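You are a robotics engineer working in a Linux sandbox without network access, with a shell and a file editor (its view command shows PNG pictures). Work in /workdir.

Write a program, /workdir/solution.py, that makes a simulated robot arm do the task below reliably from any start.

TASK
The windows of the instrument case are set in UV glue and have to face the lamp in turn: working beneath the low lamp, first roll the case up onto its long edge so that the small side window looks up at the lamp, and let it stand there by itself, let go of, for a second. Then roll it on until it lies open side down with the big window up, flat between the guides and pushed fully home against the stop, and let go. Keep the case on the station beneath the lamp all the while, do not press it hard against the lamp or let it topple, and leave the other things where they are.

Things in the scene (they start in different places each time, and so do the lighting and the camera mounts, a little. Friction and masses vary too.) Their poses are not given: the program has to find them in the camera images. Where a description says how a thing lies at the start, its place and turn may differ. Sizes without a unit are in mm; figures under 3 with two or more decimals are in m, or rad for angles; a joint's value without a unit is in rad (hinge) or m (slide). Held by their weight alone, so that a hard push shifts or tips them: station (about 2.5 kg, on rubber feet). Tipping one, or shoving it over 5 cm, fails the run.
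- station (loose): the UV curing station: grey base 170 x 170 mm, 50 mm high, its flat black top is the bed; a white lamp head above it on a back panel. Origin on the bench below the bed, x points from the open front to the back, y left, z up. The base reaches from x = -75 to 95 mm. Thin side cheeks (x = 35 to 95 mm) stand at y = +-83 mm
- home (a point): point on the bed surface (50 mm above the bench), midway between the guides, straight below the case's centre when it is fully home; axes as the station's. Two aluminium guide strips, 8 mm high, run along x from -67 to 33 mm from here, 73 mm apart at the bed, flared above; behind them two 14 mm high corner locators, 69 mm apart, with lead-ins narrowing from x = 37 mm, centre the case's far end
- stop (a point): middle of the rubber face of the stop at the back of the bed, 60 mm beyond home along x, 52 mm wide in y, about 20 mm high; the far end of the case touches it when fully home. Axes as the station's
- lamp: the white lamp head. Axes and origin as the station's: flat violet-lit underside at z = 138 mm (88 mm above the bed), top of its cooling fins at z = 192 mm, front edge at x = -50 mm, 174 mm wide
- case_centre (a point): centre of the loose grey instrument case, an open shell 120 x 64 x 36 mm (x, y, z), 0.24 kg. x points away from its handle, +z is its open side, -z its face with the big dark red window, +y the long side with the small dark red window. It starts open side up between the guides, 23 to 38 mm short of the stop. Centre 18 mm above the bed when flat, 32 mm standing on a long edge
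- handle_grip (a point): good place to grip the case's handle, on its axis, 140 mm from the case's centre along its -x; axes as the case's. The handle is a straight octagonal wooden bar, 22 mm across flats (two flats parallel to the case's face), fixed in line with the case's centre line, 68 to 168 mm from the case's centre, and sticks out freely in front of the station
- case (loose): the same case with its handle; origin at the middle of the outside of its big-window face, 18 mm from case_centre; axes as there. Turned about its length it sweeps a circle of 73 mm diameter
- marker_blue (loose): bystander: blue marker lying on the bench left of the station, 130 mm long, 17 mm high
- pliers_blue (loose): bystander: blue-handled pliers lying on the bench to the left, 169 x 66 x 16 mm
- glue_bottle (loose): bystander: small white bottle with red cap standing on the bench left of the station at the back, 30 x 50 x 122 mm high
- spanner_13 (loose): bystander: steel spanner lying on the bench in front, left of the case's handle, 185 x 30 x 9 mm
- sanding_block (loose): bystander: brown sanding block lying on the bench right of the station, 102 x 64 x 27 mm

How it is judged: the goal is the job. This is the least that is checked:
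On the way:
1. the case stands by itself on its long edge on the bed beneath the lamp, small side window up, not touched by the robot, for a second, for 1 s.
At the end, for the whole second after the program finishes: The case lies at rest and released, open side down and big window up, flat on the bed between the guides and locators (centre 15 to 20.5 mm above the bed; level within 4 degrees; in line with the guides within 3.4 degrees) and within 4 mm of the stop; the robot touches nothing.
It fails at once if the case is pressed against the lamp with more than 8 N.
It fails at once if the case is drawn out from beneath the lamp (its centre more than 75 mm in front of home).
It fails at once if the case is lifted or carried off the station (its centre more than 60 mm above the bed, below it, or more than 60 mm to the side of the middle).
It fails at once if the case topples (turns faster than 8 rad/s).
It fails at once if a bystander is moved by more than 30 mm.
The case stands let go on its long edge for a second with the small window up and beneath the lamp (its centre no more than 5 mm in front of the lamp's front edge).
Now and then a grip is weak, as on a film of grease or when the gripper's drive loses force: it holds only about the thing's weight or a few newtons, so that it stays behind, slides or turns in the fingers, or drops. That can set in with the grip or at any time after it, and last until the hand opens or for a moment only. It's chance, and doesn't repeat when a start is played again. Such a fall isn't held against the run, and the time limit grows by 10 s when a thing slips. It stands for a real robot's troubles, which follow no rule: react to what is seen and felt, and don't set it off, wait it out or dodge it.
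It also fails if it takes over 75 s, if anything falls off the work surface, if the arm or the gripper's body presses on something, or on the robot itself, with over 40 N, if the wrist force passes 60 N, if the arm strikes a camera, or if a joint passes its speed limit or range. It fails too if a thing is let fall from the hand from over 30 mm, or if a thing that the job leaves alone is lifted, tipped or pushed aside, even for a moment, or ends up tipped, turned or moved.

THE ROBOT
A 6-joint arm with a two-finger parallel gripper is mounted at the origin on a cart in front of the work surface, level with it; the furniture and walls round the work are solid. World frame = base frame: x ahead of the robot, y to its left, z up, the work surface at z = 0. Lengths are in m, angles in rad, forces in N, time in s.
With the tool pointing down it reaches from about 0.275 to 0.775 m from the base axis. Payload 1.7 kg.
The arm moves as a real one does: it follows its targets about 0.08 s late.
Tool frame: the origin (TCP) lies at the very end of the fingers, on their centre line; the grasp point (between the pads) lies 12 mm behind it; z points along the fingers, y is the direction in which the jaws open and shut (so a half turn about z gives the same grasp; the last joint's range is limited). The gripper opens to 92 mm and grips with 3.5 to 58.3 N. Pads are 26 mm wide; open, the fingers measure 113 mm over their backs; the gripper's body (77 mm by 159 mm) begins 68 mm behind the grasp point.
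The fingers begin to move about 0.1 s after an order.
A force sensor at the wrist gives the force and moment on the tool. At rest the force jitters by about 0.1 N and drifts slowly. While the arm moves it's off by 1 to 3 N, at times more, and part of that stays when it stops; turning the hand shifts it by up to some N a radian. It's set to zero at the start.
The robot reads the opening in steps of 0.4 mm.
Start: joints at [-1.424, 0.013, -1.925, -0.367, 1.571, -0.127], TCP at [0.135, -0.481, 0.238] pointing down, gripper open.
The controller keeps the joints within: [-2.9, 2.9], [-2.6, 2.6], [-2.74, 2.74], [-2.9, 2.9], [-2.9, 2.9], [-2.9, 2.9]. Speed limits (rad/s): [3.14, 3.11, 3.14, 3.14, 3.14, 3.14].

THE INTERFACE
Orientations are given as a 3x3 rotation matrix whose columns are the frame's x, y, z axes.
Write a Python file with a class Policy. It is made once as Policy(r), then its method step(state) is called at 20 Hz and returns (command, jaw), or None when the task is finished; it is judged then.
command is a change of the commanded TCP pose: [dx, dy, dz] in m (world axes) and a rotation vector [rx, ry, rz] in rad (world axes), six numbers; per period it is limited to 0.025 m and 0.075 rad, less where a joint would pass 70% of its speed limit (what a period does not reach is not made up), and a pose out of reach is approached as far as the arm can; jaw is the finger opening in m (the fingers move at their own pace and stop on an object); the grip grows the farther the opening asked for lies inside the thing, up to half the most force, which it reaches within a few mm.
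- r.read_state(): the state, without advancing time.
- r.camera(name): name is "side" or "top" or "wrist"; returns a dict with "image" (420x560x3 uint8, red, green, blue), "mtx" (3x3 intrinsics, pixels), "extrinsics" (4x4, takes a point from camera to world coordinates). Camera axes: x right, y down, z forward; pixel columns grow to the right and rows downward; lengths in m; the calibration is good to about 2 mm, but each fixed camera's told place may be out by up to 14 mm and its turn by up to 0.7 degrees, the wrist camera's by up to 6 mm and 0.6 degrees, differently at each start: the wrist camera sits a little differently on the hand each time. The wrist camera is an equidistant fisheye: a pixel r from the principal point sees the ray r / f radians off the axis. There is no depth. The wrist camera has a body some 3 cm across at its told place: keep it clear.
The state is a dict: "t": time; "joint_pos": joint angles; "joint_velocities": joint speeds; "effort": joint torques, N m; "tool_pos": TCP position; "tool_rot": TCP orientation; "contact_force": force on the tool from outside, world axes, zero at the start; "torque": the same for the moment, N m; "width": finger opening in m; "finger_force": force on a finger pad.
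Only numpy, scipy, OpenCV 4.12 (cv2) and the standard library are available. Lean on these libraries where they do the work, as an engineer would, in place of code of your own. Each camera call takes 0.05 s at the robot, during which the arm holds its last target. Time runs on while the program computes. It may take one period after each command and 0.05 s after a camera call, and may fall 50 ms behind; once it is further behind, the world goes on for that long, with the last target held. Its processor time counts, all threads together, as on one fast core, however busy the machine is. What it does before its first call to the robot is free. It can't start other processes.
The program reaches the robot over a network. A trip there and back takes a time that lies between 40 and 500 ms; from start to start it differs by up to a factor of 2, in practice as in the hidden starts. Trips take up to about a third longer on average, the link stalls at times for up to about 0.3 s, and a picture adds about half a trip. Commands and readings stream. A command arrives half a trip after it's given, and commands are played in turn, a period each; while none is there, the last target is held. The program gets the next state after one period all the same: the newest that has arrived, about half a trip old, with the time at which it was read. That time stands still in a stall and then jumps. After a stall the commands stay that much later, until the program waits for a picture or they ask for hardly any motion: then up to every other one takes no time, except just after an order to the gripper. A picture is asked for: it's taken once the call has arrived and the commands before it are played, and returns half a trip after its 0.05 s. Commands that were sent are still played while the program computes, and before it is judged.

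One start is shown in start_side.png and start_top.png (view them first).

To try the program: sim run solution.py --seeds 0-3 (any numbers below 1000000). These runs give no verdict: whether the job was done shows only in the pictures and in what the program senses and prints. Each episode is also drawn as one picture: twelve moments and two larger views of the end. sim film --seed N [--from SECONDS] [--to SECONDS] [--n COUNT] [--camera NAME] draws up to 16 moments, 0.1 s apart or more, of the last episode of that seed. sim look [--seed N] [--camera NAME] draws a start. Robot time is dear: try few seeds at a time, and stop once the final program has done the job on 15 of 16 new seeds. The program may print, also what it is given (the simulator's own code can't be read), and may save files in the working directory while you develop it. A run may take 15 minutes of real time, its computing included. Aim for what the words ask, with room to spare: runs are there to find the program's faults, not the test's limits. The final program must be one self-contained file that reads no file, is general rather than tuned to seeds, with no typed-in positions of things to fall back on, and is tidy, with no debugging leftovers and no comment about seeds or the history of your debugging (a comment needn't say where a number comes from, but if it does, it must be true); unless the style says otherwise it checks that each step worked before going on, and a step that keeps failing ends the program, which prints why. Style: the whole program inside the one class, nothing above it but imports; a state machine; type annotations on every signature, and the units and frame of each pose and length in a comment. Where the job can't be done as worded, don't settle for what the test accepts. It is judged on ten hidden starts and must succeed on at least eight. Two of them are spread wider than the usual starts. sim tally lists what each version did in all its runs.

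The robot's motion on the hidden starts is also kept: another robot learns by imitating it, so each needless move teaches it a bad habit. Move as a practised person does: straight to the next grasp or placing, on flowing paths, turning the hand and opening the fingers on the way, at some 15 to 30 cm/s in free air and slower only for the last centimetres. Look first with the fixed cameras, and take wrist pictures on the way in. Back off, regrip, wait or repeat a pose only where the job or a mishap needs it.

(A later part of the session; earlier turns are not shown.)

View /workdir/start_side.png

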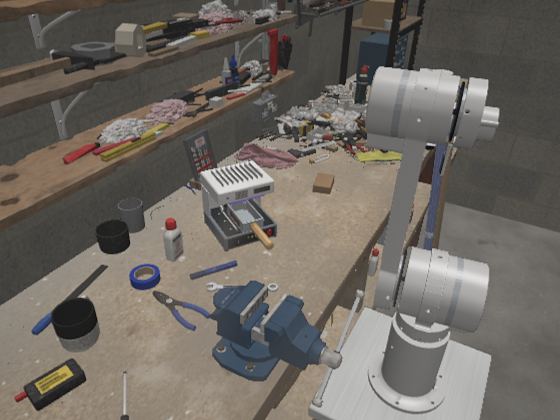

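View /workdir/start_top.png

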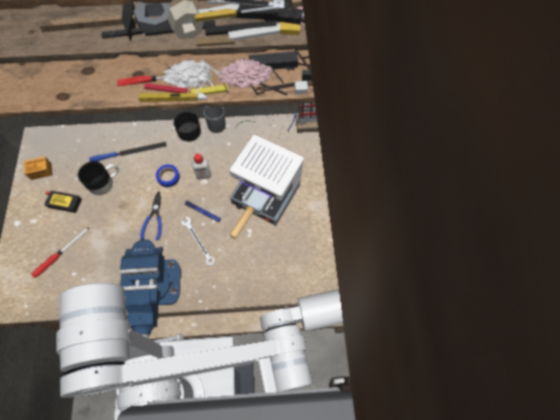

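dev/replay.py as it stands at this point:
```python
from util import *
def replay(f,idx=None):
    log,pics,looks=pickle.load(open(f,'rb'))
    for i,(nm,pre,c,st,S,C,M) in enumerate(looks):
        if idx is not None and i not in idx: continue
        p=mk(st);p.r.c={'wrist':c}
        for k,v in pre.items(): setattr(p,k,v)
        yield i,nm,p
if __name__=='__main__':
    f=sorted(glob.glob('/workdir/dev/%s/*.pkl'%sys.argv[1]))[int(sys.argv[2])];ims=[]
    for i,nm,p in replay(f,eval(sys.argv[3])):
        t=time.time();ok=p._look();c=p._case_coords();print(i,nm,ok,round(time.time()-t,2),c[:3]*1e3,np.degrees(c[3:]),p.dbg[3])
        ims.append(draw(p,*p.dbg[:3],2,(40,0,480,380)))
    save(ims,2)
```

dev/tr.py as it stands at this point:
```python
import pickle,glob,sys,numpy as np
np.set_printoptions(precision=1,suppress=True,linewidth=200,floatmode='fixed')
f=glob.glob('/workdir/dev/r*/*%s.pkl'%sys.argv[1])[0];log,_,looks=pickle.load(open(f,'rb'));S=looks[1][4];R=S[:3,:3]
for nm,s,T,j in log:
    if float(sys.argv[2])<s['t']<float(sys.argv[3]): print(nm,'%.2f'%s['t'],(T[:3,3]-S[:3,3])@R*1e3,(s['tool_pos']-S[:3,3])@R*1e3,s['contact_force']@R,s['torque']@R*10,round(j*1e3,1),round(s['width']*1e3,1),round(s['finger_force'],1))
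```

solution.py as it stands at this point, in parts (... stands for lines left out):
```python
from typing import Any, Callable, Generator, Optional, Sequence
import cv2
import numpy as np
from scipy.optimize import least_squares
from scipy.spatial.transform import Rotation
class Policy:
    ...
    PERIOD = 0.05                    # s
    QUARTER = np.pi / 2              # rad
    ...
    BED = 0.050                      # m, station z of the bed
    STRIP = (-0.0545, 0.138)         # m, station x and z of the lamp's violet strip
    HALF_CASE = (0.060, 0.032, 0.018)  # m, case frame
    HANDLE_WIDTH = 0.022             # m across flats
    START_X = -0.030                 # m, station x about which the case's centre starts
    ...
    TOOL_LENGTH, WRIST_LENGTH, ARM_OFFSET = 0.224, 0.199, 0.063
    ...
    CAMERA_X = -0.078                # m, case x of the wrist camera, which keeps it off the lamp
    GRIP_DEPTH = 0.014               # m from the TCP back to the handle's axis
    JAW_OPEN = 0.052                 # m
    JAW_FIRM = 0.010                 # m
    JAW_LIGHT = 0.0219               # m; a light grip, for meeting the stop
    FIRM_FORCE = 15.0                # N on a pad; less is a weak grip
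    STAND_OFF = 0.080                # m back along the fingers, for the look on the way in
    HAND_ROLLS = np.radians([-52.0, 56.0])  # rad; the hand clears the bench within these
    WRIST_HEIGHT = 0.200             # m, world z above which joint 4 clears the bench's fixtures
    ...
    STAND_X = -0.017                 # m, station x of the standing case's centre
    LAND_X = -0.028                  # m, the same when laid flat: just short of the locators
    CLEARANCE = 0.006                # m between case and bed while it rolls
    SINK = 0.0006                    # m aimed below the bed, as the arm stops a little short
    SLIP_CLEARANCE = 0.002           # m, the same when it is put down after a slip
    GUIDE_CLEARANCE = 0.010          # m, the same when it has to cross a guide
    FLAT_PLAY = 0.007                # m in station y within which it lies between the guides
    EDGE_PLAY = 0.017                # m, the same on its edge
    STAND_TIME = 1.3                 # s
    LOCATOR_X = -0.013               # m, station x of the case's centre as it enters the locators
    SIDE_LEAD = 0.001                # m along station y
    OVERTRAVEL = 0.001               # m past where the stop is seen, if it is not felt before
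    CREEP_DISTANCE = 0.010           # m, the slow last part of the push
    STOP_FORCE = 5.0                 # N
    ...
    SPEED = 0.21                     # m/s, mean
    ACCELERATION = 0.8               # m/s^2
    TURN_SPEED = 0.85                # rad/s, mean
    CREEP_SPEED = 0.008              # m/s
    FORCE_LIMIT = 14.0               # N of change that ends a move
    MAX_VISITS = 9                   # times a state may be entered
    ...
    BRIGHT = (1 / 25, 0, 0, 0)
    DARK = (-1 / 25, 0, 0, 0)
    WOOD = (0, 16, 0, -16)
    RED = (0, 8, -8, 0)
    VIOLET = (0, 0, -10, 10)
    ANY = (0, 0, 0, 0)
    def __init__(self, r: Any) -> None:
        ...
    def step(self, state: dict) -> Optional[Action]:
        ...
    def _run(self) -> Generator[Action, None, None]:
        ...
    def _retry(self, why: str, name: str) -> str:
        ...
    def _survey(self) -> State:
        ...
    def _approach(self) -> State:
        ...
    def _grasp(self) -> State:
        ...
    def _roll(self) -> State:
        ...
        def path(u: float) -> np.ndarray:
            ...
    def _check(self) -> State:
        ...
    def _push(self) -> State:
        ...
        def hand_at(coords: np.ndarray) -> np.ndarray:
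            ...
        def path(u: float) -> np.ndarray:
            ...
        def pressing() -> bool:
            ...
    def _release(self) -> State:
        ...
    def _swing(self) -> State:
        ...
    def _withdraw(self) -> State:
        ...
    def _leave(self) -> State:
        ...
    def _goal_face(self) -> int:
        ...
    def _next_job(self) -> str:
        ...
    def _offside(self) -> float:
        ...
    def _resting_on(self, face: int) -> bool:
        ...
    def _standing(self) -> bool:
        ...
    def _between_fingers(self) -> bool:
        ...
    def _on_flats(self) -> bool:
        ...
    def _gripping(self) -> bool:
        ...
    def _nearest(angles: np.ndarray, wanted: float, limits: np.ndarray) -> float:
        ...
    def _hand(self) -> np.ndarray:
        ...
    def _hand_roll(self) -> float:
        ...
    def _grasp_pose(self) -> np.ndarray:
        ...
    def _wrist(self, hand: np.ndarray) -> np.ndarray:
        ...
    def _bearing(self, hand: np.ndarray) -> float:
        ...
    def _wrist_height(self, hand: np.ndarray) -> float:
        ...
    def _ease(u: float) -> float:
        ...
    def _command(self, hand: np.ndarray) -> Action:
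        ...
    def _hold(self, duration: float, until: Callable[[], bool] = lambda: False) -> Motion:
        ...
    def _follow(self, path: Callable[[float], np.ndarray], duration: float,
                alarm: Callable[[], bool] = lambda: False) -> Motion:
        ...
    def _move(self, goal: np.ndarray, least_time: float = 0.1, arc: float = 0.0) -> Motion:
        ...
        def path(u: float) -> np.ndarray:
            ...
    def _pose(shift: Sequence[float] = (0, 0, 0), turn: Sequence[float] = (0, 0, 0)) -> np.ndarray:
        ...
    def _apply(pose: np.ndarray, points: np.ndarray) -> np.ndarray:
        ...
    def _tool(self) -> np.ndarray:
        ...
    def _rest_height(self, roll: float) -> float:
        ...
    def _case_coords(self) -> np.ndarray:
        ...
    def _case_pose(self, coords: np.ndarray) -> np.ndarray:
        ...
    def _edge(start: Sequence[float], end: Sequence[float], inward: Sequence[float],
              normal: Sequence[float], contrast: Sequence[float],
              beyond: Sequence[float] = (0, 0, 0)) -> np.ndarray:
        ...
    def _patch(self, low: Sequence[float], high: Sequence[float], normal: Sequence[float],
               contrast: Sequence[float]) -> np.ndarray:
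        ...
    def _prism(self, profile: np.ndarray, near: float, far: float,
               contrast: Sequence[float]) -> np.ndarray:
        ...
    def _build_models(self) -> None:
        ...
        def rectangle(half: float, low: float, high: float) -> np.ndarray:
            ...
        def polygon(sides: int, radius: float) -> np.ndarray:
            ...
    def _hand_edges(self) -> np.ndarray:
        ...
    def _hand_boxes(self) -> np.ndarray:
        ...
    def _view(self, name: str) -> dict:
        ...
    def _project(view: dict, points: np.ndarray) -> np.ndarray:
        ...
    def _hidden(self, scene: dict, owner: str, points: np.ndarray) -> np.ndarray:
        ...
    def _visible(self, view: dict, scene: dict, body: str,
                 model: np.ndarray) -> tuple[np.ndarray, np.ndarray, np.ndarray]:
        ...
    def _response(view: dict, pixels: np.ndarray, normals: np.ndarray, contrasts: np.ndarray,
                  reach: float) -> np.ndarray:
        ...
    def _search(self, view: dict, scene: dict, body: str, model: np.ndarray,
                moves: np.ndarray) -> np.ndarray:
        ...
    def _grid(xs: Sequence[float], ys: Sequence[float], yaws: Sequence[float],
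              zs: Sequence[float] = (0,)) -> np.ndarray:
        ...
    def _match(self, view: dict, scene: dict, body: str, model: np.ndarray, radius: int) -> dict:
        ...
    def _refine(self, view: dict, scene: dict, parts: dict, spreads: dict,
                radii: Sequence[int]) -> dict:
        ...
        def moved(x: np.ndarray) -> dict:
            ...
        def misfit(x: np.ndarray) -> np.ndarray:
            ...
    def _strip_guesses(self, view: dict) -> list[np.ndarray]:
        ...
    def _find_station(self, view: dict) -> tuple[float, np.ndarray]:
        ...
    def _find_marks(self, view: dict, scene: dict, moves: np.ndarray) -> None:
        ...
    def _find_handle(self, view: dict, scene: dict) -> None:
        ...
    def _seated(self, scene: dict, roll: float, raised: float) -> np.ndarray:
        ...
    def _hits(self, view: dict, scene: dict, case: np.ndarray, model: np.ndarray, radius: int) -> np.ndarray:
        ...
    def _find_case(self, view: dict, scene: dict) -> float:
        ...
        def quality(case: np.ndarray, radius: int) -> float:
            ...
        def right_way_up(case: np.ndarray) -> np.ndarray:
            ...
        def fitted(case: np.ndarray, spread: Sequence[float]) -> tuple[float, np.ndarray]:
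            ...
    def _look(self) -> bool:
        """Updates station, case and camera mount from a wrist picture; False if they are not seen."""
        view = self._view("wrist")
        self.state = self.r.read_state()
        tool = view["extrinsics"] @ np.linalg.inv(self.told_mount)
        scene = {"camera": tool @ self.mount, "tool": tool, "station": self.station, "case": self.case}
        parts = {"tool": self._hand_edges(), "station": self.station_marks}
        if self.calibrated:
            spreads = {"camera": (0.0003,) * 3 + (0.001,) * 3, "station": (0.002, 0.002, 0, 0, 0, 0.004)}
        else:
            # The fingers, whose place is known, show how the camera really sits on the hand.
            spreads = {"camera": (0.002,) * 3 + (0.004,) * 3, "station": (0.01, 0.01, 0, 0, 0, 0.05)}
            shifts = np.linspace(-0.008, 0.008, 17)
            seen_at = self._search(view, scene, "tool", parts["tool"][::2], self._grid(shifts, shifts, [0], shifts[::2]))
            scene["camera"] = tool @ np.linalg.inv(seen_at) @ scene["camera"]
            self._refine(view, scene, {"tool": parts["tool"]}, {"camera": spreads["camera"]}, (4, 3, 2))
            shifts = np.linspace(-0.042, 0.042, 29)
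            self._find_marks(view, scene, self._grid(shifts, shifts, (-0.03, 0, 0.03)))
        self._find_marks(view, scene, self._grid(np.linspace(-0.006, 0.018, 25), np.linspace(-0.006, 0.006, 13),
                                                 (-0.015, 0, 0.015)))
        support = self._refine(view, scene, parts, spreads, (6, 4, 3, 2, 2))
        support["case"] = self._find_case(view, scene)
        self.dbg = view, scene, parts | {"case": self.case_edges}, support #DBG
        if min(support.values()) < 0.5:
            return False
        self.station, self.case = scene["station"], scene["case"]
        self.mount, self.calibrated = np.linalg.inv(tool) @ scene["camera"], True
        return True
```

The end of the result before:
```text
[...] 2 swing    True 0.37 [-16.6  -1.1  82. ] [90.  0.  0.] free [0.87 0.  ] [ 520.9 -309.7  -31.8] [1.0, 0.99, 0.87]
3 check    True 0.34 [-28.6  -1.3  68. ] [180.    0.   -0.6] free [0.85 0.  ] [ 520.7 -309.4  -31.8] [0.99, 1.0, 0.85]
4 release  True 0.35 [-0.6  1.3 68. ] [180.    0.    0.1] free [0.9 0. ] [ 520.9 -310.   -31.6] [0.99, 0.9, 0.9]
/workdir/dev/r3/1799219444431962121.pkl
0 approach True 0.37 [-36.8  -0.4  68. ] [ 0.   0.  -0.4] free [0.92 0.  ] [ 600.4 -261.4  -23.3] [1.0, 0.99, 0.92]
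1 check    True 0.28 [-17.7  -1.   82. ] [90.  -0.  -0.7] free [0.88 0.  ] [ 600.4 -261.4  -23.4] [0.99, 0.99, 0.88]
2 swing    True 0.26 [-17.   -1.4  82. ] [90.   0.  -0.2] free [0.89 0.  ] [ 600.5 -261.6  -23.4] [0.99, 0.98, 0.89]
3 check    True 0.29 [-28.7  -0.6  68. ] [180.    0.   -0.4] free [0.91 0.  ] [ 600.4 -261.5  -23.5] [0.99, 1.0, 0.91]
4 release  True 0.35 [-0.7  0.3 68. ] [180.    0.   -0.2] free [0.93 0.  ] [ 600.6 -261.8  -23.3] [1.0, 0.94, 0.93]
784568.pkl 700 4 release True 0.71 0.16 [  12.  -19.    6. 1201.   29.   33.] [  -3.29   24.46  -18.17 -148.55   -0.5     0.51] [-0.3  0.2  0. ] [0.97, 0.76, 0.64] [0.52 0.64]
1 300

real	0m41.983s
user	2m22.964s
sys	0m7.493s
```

```bash
cd /workdir; python3 - <<'E'
s=open('solution.py').read()
a='''self._grid(np.linspace(-0.006, 0.018, 25), np.linspace(-0.006, 0.006, 13),
                                                 (-0.015, 0, 0.015)))'''
assert a in s
s=s.replace(a,"self._grid(np.linspace(-0.006, 0.018, 25), np.linspace(-0.006, 0.006, 13), [0]))")
open('solution.py','w').write(s)
E
cat > dev/slip.txt <<'E'
P1=Policy
SC=SCENARIOS
class Policy(P1):
    def __init__(s,r):
        for k in range(len(SC)):
            try: os.close(os.open('/workdir/dev/tok/%d'%k,os.O_CREAT|os.O_EXCL));break
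            except FileExistsError: pass
        s.sc=SC[k];print('scenario',s.sc);s.k=0;s.on=None;s.fin=False
        super().__init__(r)
    def step(s,st):
        a=super().step(st)
        if a is None: return a
        n,start,length,jaw=s.sc
        if s.on is None and s.nm=='roll' and s.seq.count('roll')==n:
            s.k+=1
            if s.k>=start: s.on=0
        if s.on is not None and not s.fin:
            s.on+=1
            if s.on>length or a[1]>.03: s.fin=True
            else: return a[0],max(a[1],jaw)
        return a
E
sl(){ rm -rf dev/tok; mkdir dev/tok; sed "s/SCENARIOS/$1/" dev/slip.txt > dev/x.txt; python3 dev/wrap.py $2 dev/x.txt; }
sl "[(1,3,999,.0225),(1,15,5,.0245),(2,18,999,.0228),(2,10,6,.0245)]" r4; sim run dev/run.py --seeds 7-10
```

```text
seed 7: ran (20.99 s, 1.34 s of it while the program computed)
  peaks (forces smoothed over 0.04 s; joint_speed as a share of its limit): {'wrist_N': 8.27, 'joint_speed': 0.44}
  printed:
    scenario (2, 10, 6, 0.0245)
    /workdir/dev/r4/1799220076180510243.pkl
    3.3 approach True [-33.8   1.3  68. ] [0.  0.  1.1] st [ 583.4 -162.6] -29.2 cpu 0.52 lean 5 [1.0, 0.97, 0.9] [89.6  0. ]
    6.6 check True [-17.2  -0.7  82. ] [90.   0.  -0.5] st [ 583.  -162.4] -29.1 cpu 0.38 lean 5 [0.97, 0.98, 0.88] [88.1  0. ]
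    9.1 swing True [-16.6  -0.5  82. ] [90.   0.   0.1] st [ 583.4 -162.6] -29.2 cpu 0.29 lean 5 [1.0, 0.99, 0.84] [84.1  0. ]
    10.5 s: the case turned in the fingers or caught on something; going to 'check'.
    10.6 check True [-22.2   4.5  82. ] [90. -0.  4.] st [ 582.4 -162.6] -29.3 cpu 1.82 lean 5 [0.73, 0.95, 0.73] [72.8 73.4]
    10.6 s: the case needs a fresh grip; going to 'release'.
    11.7 release True [-20.5   3.3  82. ] [90.   0.   3.5] st [ 583.2 -162.7] -29.2 cpu 1.40 lean 5 [1.0, 0.92, 0.72] [71.8 72.8]
    12.9 withdraw True [-20.1   3.4  82. ] [90.   0.   3.7] st [ 582.3 -162.5] -29.3 cpu 0.31 lean 5 [0.99, 0.96, 0.76] [75.6  0. ]
    12.9 s: the handle was not seen between the fingers; going to 'approach'.
    13.6 approach True [-20.7   3.3  82. ] [90.   0.   3.7] st [ 583.1 -162.7] -29.3 cpu 0.32 lean 5 [0.99, 0.98, 0.84] [84.1  0. ]
    16.8 check True [-27.3   1.5  68. ] [180.    0.    0.5] st [ 583.1 -162.8] -29.4 cpu 0.29 lean 5 [0.98, 1.0, 0.88] [88.3  0. ]
    18.9 release True [-0.6 -0.5 68. ] [180.    0.   -0.4] st [ 583.3 -163.1] -29.1 cpu 0.33 lean 5 [0.98, 0.94, 0.82] [81.6  0. ]
    Done: the case has stood on its edge and lies face up against the stop.
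     survey@0.0 approach@0.4 grasp@3.3 roll@4.6 check@6.4 release@6.6 swing@7.1 grasp@9.1 roll@9.6 check@10.5 release@10.6 withdraw@11.7 approach@12.9 grasp@13.6 roll@14.8 check@16.7 push@16.8 release@18.3 leave@18.9
seed 8: ran (17.65 s, 1.09 s of it while the program computed)
  peaks (forces smoothed over 0.04 s; joint_speed as a share of its limit): {'wrist_N': 8.54, 'joint_speed': 0.44}
  printed:
    scenario (2, 18, 999, 0.0228)
    /workdir/dev/r4/1799220075963187112.pkl
    2.8 approach True [-25.2  -0.7  68. ] [ 0.   0.  -0.1] st [ 550.4 -218.9] -19.7 cpu 0.45 lean 5 [1.0, 0.97, 0.91] [91.  0.]
    6.0 check True [-16.3   0.3  82. ] [90.   0.  -0.7] st [ 550.1 -218.5] -19.5 cpu 0.34 lean 5 [0.99, 0.97, 0.82] [82.3  0. ]
    8.5 swing True [-16.8  -1.2  82. ] [90.  0.  0.] st [ 550.5 -219. ] -19.7 cpu 0.33 lean 5 [1.0, 0.99, 0.88] [87.9  0. ]
    10.3 s: the case turned in the fingers or caught on something; going to 'check'.
    10.5 check True [-24.4  -7.9  82.7] [145.3  -0.1  -3. ] st [ 549.7 -218.7] -19.5 cpu 1.68 lean 5 [0.99, 1.0, 0.85] [38.7 85.5]
    10.5 s: the case is not down on the bed; going to 'roll'.
    12.0 check True [-25.6   5.9  68. ] [180.    0.    0.2] st [ 549.9 -218.3] -19.5 cpu 1.61 lean 5 [0.98, 1.0, 0.75] [74.6 91.5]
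    12.0 s: the case needs a fresh grip; going to 'release'.
    13.0 release True [-27.2   3.2  68. ] [180.    0.    1.1] st [ 550.5 -219.1] -19.6 cpu 0.37 lean 5 [1.0, 1.0, 0.92] [91.9  0. ]
    13.0 s: the case is not yet where it belongs; going to 'grasp'.
    15.6 release True [-0.7  1.5 68. ] [180.    0.   -0.1] st [ 550.7 -219.3] -19.5 cpu 0.27 lean 5 [1.0, 0.93, 0.92] [92.  0.]
    Done: the case has stood on its edge and lies face up against the stop.
     survey@0.0 approach@0.4 grasp@2.8 roll@4.0 check@5.8 release@6.0 swing@6.5 grasp@8.5 roll@9.0 check@10.3 roll@10.5 check@11.8 release@12.0 grasp@13.0 push@13.7 release@15.0 leave@15.6
seed 9: ran (19.45 s, 0.99 s of it while the program computed)
  peaks (forces smoothed over 0.04 s; joint_speed as a share of its limit): {'wrist_N': 8.99, 'joint_speed': 0.46}
  printed:
    scenario (1, 3, 999, 0.0225)
    /workdir/dev/r4/1799220075731564629.pkl
    3.0 approach True [-27.5   2.   68. ] [0.  0.  1.5] st [ 560.9 -212.8] -19.7 cpu 0.45 lean 5 [0.93, 0.98, 0.76] [75.9  0. ]
    5.1 s: the case turned in the fingers or caught on something; going to 'check'.
    5.3 check True [-25.4  -1.7  74.5] [7.3 3.2 0.3] st [ 560.4 -213.1] -19.7 cpu 1.36 lean 5 [0.99, 0.98, 0.89] [49.8 88.7]
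    5.3 s: the case is not down on the bed; going to 'roll'.
    6.8 check True [-30.4   0.8  68. ] [ 0.   0.  -0.7] st [ 560.8 -212.9] -19.6 cpu 0.29 lean 5 [0.98, 0.98, 0.85] [85.1  0. ]
    6.8 s: the case needs a fresh grip; going to 'release'.
    7.5 release True [-29.4   1.4  68. ] [0.  0.  0.3] st [ 561.6 -212.8] -19.5 cpu 0.34 lean 5 [0.83, 0.96, 0.85] [84.8  0. ]
    7.5 s: the case is not yet where it belongs; going to 'grasp'.
    10.1 check True [-17.1   3.4  82. ] [90.   0.   0.5] st [ 560.5 -212.5] -19.5 cpu 0.38 lean 5 [1.0, 0.97, 0.86] [86.4  0. ]
    12.6 swing True [-16.6   1.5  82. ] [90.  0.  1.] st [ 560.9 -213. ] -19.7 cpu 0.34 lean 5 [0.98, 0.98, 0.85] [84.8  0. ]
    15.2 check True [-27.8  -0.9  68. ] [180.    0.   -0.3] st [ 560.5 -212.5] -19.8 cpu 0.30 lean 5 [0.98, 1.0, 0.83] [83.5  0. ]
    17.4 release True [-0.5  1.1 68. ] [180.  -0.   0.] st [ 561.  -213.1] -19.6 cpu 0.35 lean 5 [0.98, 0.93, 0.86] [86.3  0. ]
    Done: the case has stood on its edge and lies face up against the stop.
     survey@0.0 approach@0.5 grasp@3.0 roll@4.4 check@5.1 roll@5.3 check@6.6 release@6.8 grasp@7.5 roll@8.1 check@10.0 release@10.1 swing@10.6 grasp@12.6 roll@13.2 check@15.1 push@15.2 release@16.7 leave@17.4
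seed 10: ran (22.57 s, 1.23 s of it while the program computed)
  peaks (forces smoothed over 0.04 s; joint_speed as a share of its limit): {'wrist_N': 21.03, 'joint_speed': 0.43}
  printed:
    scenario (1, 15, 5, 0.0245)
    /workdir/dev/r4/1799220075813669271.pkl
    2.4 approach True [-34.1  -0.2  68. ] [0.  0.  0.7] st [ 541.6 -352.9] -27.5 cpu 0.52 lean 5 [0.95, 0.99, 0.81] [81.1  0. ]
    4.7 s: the case turned in the fingers or caught on something; going to 'check'.
    4.8 check True [-34.7  -0.2  68. ] [0.  0.  5.3] st [ 541.7 -352.9] -27.5 cpu 0.34 lean 5 [1.0, 0.95, 0.82] [82.1  0. ]
    4.8 s: the case needs a fresh grip; going to 'release'.
    5.5 release True [-34.9  -0.2  68. ] [0.  0.  4.9] st [ 542. -353.] -27.5 cpu 0.33 lean 5 [0.99, 0.98, 0.82] [82.3  0. ]
    6.4 withdraw True [-34.3  -0.3  68. ] [0.  0.  4.8] st [ 541.2 -352.5] -27.4 cpu 0.45 lean 5 [0.98, 0.98, 0.88] [88.4  0. ]
    6.4 s: the handle was not seen between the fingers; going to 'approach'.
    7.3 approach True [-35.   -0.4  68. ] [0. 0. 5.] st [ 541.7 -353.1] -27.5 cpu 0.29 lean 5 [0.99, 0.99, 0.92] [92.4  0. ]
    10.4 check True [-16.9  -1.5  83.2] [90.6  1.3  0.7] st [ 541.6 -352.5] -27.4 cpu 1.41 lean 5 [0.98, 0.95, 0.82] [54.6 81.7]
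    13.1 swing True [-16.7  -0.7  82. ] [90.   0.   0.3] st [ 541.8 -353. ] -27.5 cpu 0.30 lean 5 [0.98, 0.99, 0.89] [89.3  0. ]
    15.7 check True [-26.7   2.1  68. ] [180.    0.   -0.7] st [ 541.8 -352.6] -27.5 cpu 1.62 lean 5 [0.98, 1.0, 0.75] [75.  88.9]
    17.5 release True [-13.8  -3.7  68. ] [180.    0.    0.2] st [ 544.3 -354.3] -27.5 cpu 0.33 lean 5 [1.0, 0.95, 0.87] [86.6  0. ]
    17.5 s: the case is not yet where it belongs; going to 'grasp'.
    20.6 release True [-0.4  0.5 68. ] [180.    0.   -0.4] st [ 544.3 -354.4] -27.4 cpu 0.30 lean 5 [0.97, 0.85, 0.91] [91.4  0. ]
    Done: the case has stood on its edge and lies face up against the stop.
     survey@0.0 approach@0.4 grasp@2.4 roll@3.7 check@4.7 release@4.8 withdraw@5.5 approach@6.4 grasp@7.3 roll@8.5 check@10.3 release@10.4 swing@11.2 grasp@13.1 roll@13.8 check@15.6 push@15.7 release@16.8 grasp@17.5 push@18.0 release@19.9 leave@20.6
seed 7 drawn, picture: /workdir/pics/film_30_7.png
seed 8 drawn, picture: /workdir/pics/film_30_8.png
seed 9 drawn, picture: /workdir/pics/film_30_9.png
seed 10 drawn, picture: /workdir/pics/film_30_10.png
4 run
```

```bash
cd /workdir/dev; python3 - <<'E'
from replay import *
ims=[]
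for k,idx in (('510243',[3]),('187112',[3,4]),('564629',[1]),('669271',[5,7])):
  for i,nm,p in replay(glob.glob('/workdir/dev/r*/*%s.pkl'%k)[0],idx):
    p._look();ims.append(draw(p,*p.dbg[:3],2,(40,0,480,300)))
save(ims,2)
E
cd ..; python3 dev/tr.py 669271 12.6 13.2;  python3 dev/tr.py 669271 15.3 17.2; python3 dev/tr.py 669271 9.9 11.2;
```

View /workdir/pics/a.png

```text
swing 12.65 [-147.5  -11.5   74.9] [-148.3  -11.3   73.3] [ 1.1  0.1 -0.4] [3.5 0.7 0.0] 52.0 52.0 0.0
swing 12.70 [-147.5  -11.8   75.2] [-148.4  -11.8   73.6] [ 1.1 -0.4 -0.4] [3.7 0.6 0.1] 52.0 52.0 0.0
swing 12.75 [-147.5  -12.2   75.6] [-148.3  -12.3   74.0] [ 0.9 -0.1  0.4] [3.9 0.7 0.1] 52.0 52.0 0.0
swing 12.80 [-147.5  -12.4   75.8] [-148.3  -12.8   74.3] [1.2 0.7 0.2] [4.3 0.5 0.1] 52.0 52.0 0.0
swing 12.85 [-147.5  -12.6   76.0] [-148.2  -13.2   74.6] [ 0.8 -0.5  0.0] [4.5 0.6 0.1] 52.0 52.0 0.0
swing 12.90 [-147.5  -12.7   76.1] [-148.3  -13.5   74.8] [0.6 0.6 0.4] [4.6 0.5 0.1] 52.0 52.0 0.0
swing 12.95 [-147.5  -12.8   76.2] [-148.3  -13.7   74.9] [1.0 0.1 0.5] [ 4.7  0.5 -0.0] 52.0 52.0 0.0
grasp 13.00 [-147.4  -12.5   75.5] [-148.3  -13.9   75.0] [ 0.6  0.1 -0.1] [4.8 0.6 0.1] 52.0 52.0 0.0
roll 15.35 [-158.1    9.7   60.7] [-156.6    9.2   69.2] [-0.1 -0.2 -2.4] [-6.1  3.7  0.2] 10.0 21.9 29.1
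roll 15.40 [-158.2   10.0   59.3] [-156.9    9.7   67.5] [-0.4 -0.2 -2.3] [-6.4  3.7  0.3] 10.0 21.9 29.1
roll 15.45 [-158.4   10.2   58.1] [-157.2   10.1   65.7] [-0.8 -0.3 -1.4] [-6.9  3.7  0.1] 10.0 21.9 29.1
roll 15.50 [-158.4   10.3   57.4] [-157.4   10.4   63.9] [-0.1  0.5 -2.7] [-7.2  3.8  0.0] 10.0 21.9 29.1
roll 15.55 [-158.5   10.3   57.1] [-157.6   10.7   62.2] [ 1.0  0.7 -3.4] [-7.5  3.8  0.1] 10.0 21.9 29.1
push 15.60 [-157.9   10.2   57.1] [-157.8   10.9   60.8] [ 0.2 -0.5 -2.6] [-7.6  3.8  0.1] 10.0 21.9 29.1
push 16.07 [-157.1    9.8   57.1] [-158.2   10.5   58.1] [ 0.2  0.0 -1.8] [-6.4  2.8  1.0] 10.0 21.9 29.1
push 16.12 [-156.1    9.3   57.1] [-158.2   10.4   58.0] [-0.0  0.2 -1.8] [-5.9  2.7  1.3] 10.0 21.9 29.1
push 16.18 [-154.9    8.7   57.1] [-158.0   10.3   57.9] [-0.3  0.0 -1.7] [-5.8  2.8  1.5] 10.0 21.9 29.1
push 16.23 [-153.6    8.2   57.1] [-157.4    9.9   57.8] [-0.1 -0.0 -1.2] [-5.9  2.8  1.4] 10.0 21.9 29.1
push 16.27 [-152.1    7.8   57.1] [-156.5    9.4   57.9] [-0.3  0.2 -1.6] [-6.1  2.9  1.2] 10.0 21.9 29.1
push 16.32 [-150.4    7.6   57.1] [-155.1    8.5   58.0] [-0.3  0.3 -1.9] [-6.4  3.0  0.9] 10.0 21.9 29.1
push 16.38 [-148.7    7.6   57.1] [-153.7    7.4   58.0] [-0.4  0.3 -1.8] [-6.5  3.0  0.9] 10.0 21.9 29.1
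push 16.43 [-147.0    7.6   57.1] [-152.1    6.3   58.0] [-0.1  0.6 -2.0] [-6.6  3.0  0.8] 10.0 21.9 29.1
push 16.48 [-145.2    7.6   57.1] [-150.6    5.4   58.0] [-0.6  1.2 -1.6] [-4.9  3.2  1.9] 10.0 21.9 29.1
push 16.52 [-143.4    7.6   57.1] [-149.1    5.2   57.8] [-0.6  1.5 -1.1] [-3.8  3.0  2.7] 10.0 21.9 29.1
push 16.57 [-141.7    7.6   57.1] [-147.6    5.5   57.6] [-0.6  0.7 -1.5] [-5.1  2.6  1.8] 10.0 21.9 29.1
push 16.62 [-140.1    7.6   57.1] [-145.9    5.7   57.5] [-1.1  0.1 -1.0] [-5.7  2.4  1.4] 10.0 21.9 29.1
push 16.68 [-140.1    7.6   57.1] [-144.3    6.0   57.4] [-8.5  1.0  1.4] [-2.2 11.8 12.6] 10.0 21.9 29.1
push 16.73 [-140.1    7.6   57.1] [-143.7    6.7   56.6] [-22.8  -2.6  14.0] [11.1 24.4 29.5] 10.0 21.9 29.1
push 16.77 [-140.1    7.6   57.1] [-142.5    6.8   56.5] [-17.5   0.0  10.6] [ 9.5 17.2 23.2] 10.0 21.9 29.2
release 16.82 [-140.1    7.6   57.1] [-141.6    6.7   56.6] [-15.9   0.3   8.1] [ 6.6 16.2 21.0] 21.9 21.9 29.1
release 16.88 [-140.1    7.6   57.1] [-141.4    6.7   56.6] [-16.4  -0.5   8.6] [ 6.6 17.0 22.0] 22.5 21.9 29.1
release 16.93 [-140.1    7.6   57.1] [-141.4    6.8   56.6] [-16.4  -0.4   8.5] [ 6.6 17.0 22.1] 23.5 21.9 29.1
release 16.98 [-140.1    7.6   57.1] [-141.4    6.7   56.6] [-16.4  -0.5   8.5] [ 6.6 17.0 22.0] 24.5 21.9 29.1
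release 17.02 [-140.1    7.6   57.1] [-141.3    6.7   56.6] [-13.9  -0.4   7.2] [ 4.6 14.9 17.8] 52.0 21.9 18.1
release 17.07 [-140.1    7.6   57.1] [-140.7    6.9   57.1] [-0.3  0.5 -0.3] [-4.9  0.8  0.3] 52.0 22.3 0.1
release 17.12 [-140.1    7.6   57.1] [-140.2    6.8   57.5] [-0.3 -0.5 -0.1] [-4.5  0.4  0.0] 52.0 23.1 0.0
release 17.18 [-140.1    7.6   57.1] [-139.9    6.7   57.7] [-0.2 -0.4  0.3] [-4.5  0.4  0.0] 52.0 23.9 0.0
roll 9.93 [-149.2    6.2   78.4] [-151.0    2.4   82.9] [-0.3 -0.5 -2.4] [-4.7  3.4 -0.0] 10.0 21.9 29.2
roll 9.97 [-148.7    6.9   77.4] [-150.2    3.3   83.1] [ 0.1 -0.6 -2.6] [-5.2  3.6  0.0] 10.0 21.9 29.2
roll 10.03 [-148.3    7.5   76.2] [-149.6    4.1   82.7] [-0.7  0.3 -3.7] [-5.7  3.6  0.0] 10.0 21.9 29.2
roll 10.07 [-148.0    8.1   75.0] [-149.1    4.9   82.0] [-0.1 -1.8 -2.8] [-6.2  3.6 -0.0] 10.0 21.9 29.2
roll 10.12 [-147.7    8.5   73.9] [-148.6    5.6   81.0] [-0.5 -0.1 -2.3] [-6.6  3.6  0.1] 10.0 21.9 29.2
roll 10.18 [-147.5    8.8   73.0] [-148.2    6.3   79.7] [-0.3 -0.6 -2.1] [-7.0  3.8  0.0] 10.0 21.9 29.2
roll 10.22 [-147.3    9.0   72.3] [-147.9    6.8   78.3] [-0.2 -0.8 -2.0] [-7.3  3.8  0.2] 10.0 21.9 29.2
roll 10.28 [-147.3    9.0   72.1] [-147.5    7.2   77.0] [-0.2 -0.9 -1.8] [-7.6  3.8 -0.0] 10.0 21.9 29.2
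release 10.32 [-147.3    9.0   72.1] [-147.3    7.5   75.8] [-0.0 -0.2 -2.8] [-7.8  3.8  0.1] 21.9 21.9 29.2
release 10.80 [-147.3    9.0   72.1] [-147.2    8.7   73.0] [-0.1 -0.1 -2.1] [-7.5  3.5  0.3] 22.5 21.9 29.2
release 10.85 [-147.3    9.0   72.1] [-147.2    8.7   72.9] [-0.1 -0.0 -2.1] [-7.3  3.4  0.4] 23.5 21.9 29.2
release 10.90 [-147.3    9.0   72.1] [-147.1    8.7   72.9] [-0.3  0.1 -2.0] [-7.1  3.4  0.5] 24.5 21.9 29.2
release 10.95 [-147.3    9.0   72.1] [-147.1    8.6   72.8] [-0.2  0.2 -2.1] [-7.0  3.2  0.7] 52.0 21.9 18.0
release 11.00 [-147.3    9.0   72.1] [-147.0    8.7   73.0] [-0.2  0.4 -1.3] [-5.8  1.0  0.2] 52.0 22.3 0.3
release 11.05 [-147.3    9.0   72.1] [-146.8    8.6   73.2] [-0.0 -0.1 -0.1] [-4.5  0.5 -0.1] 52.0 23.1 0.0
release 11.10 [-147.3    9.0   72.1] [-146.6    8.6   73.3] [-0.1 -0.0  0.1] [-4.6  0.5 -0.0] 52.0 23.9 0.0
swing 11.15 [-147.3    9.0   72.1] [-146.6    8.5   73.3] [ 0.1 -0.1 -0.0] [-4.5  0.5  0.0] 52.0 30.0 0.0
```

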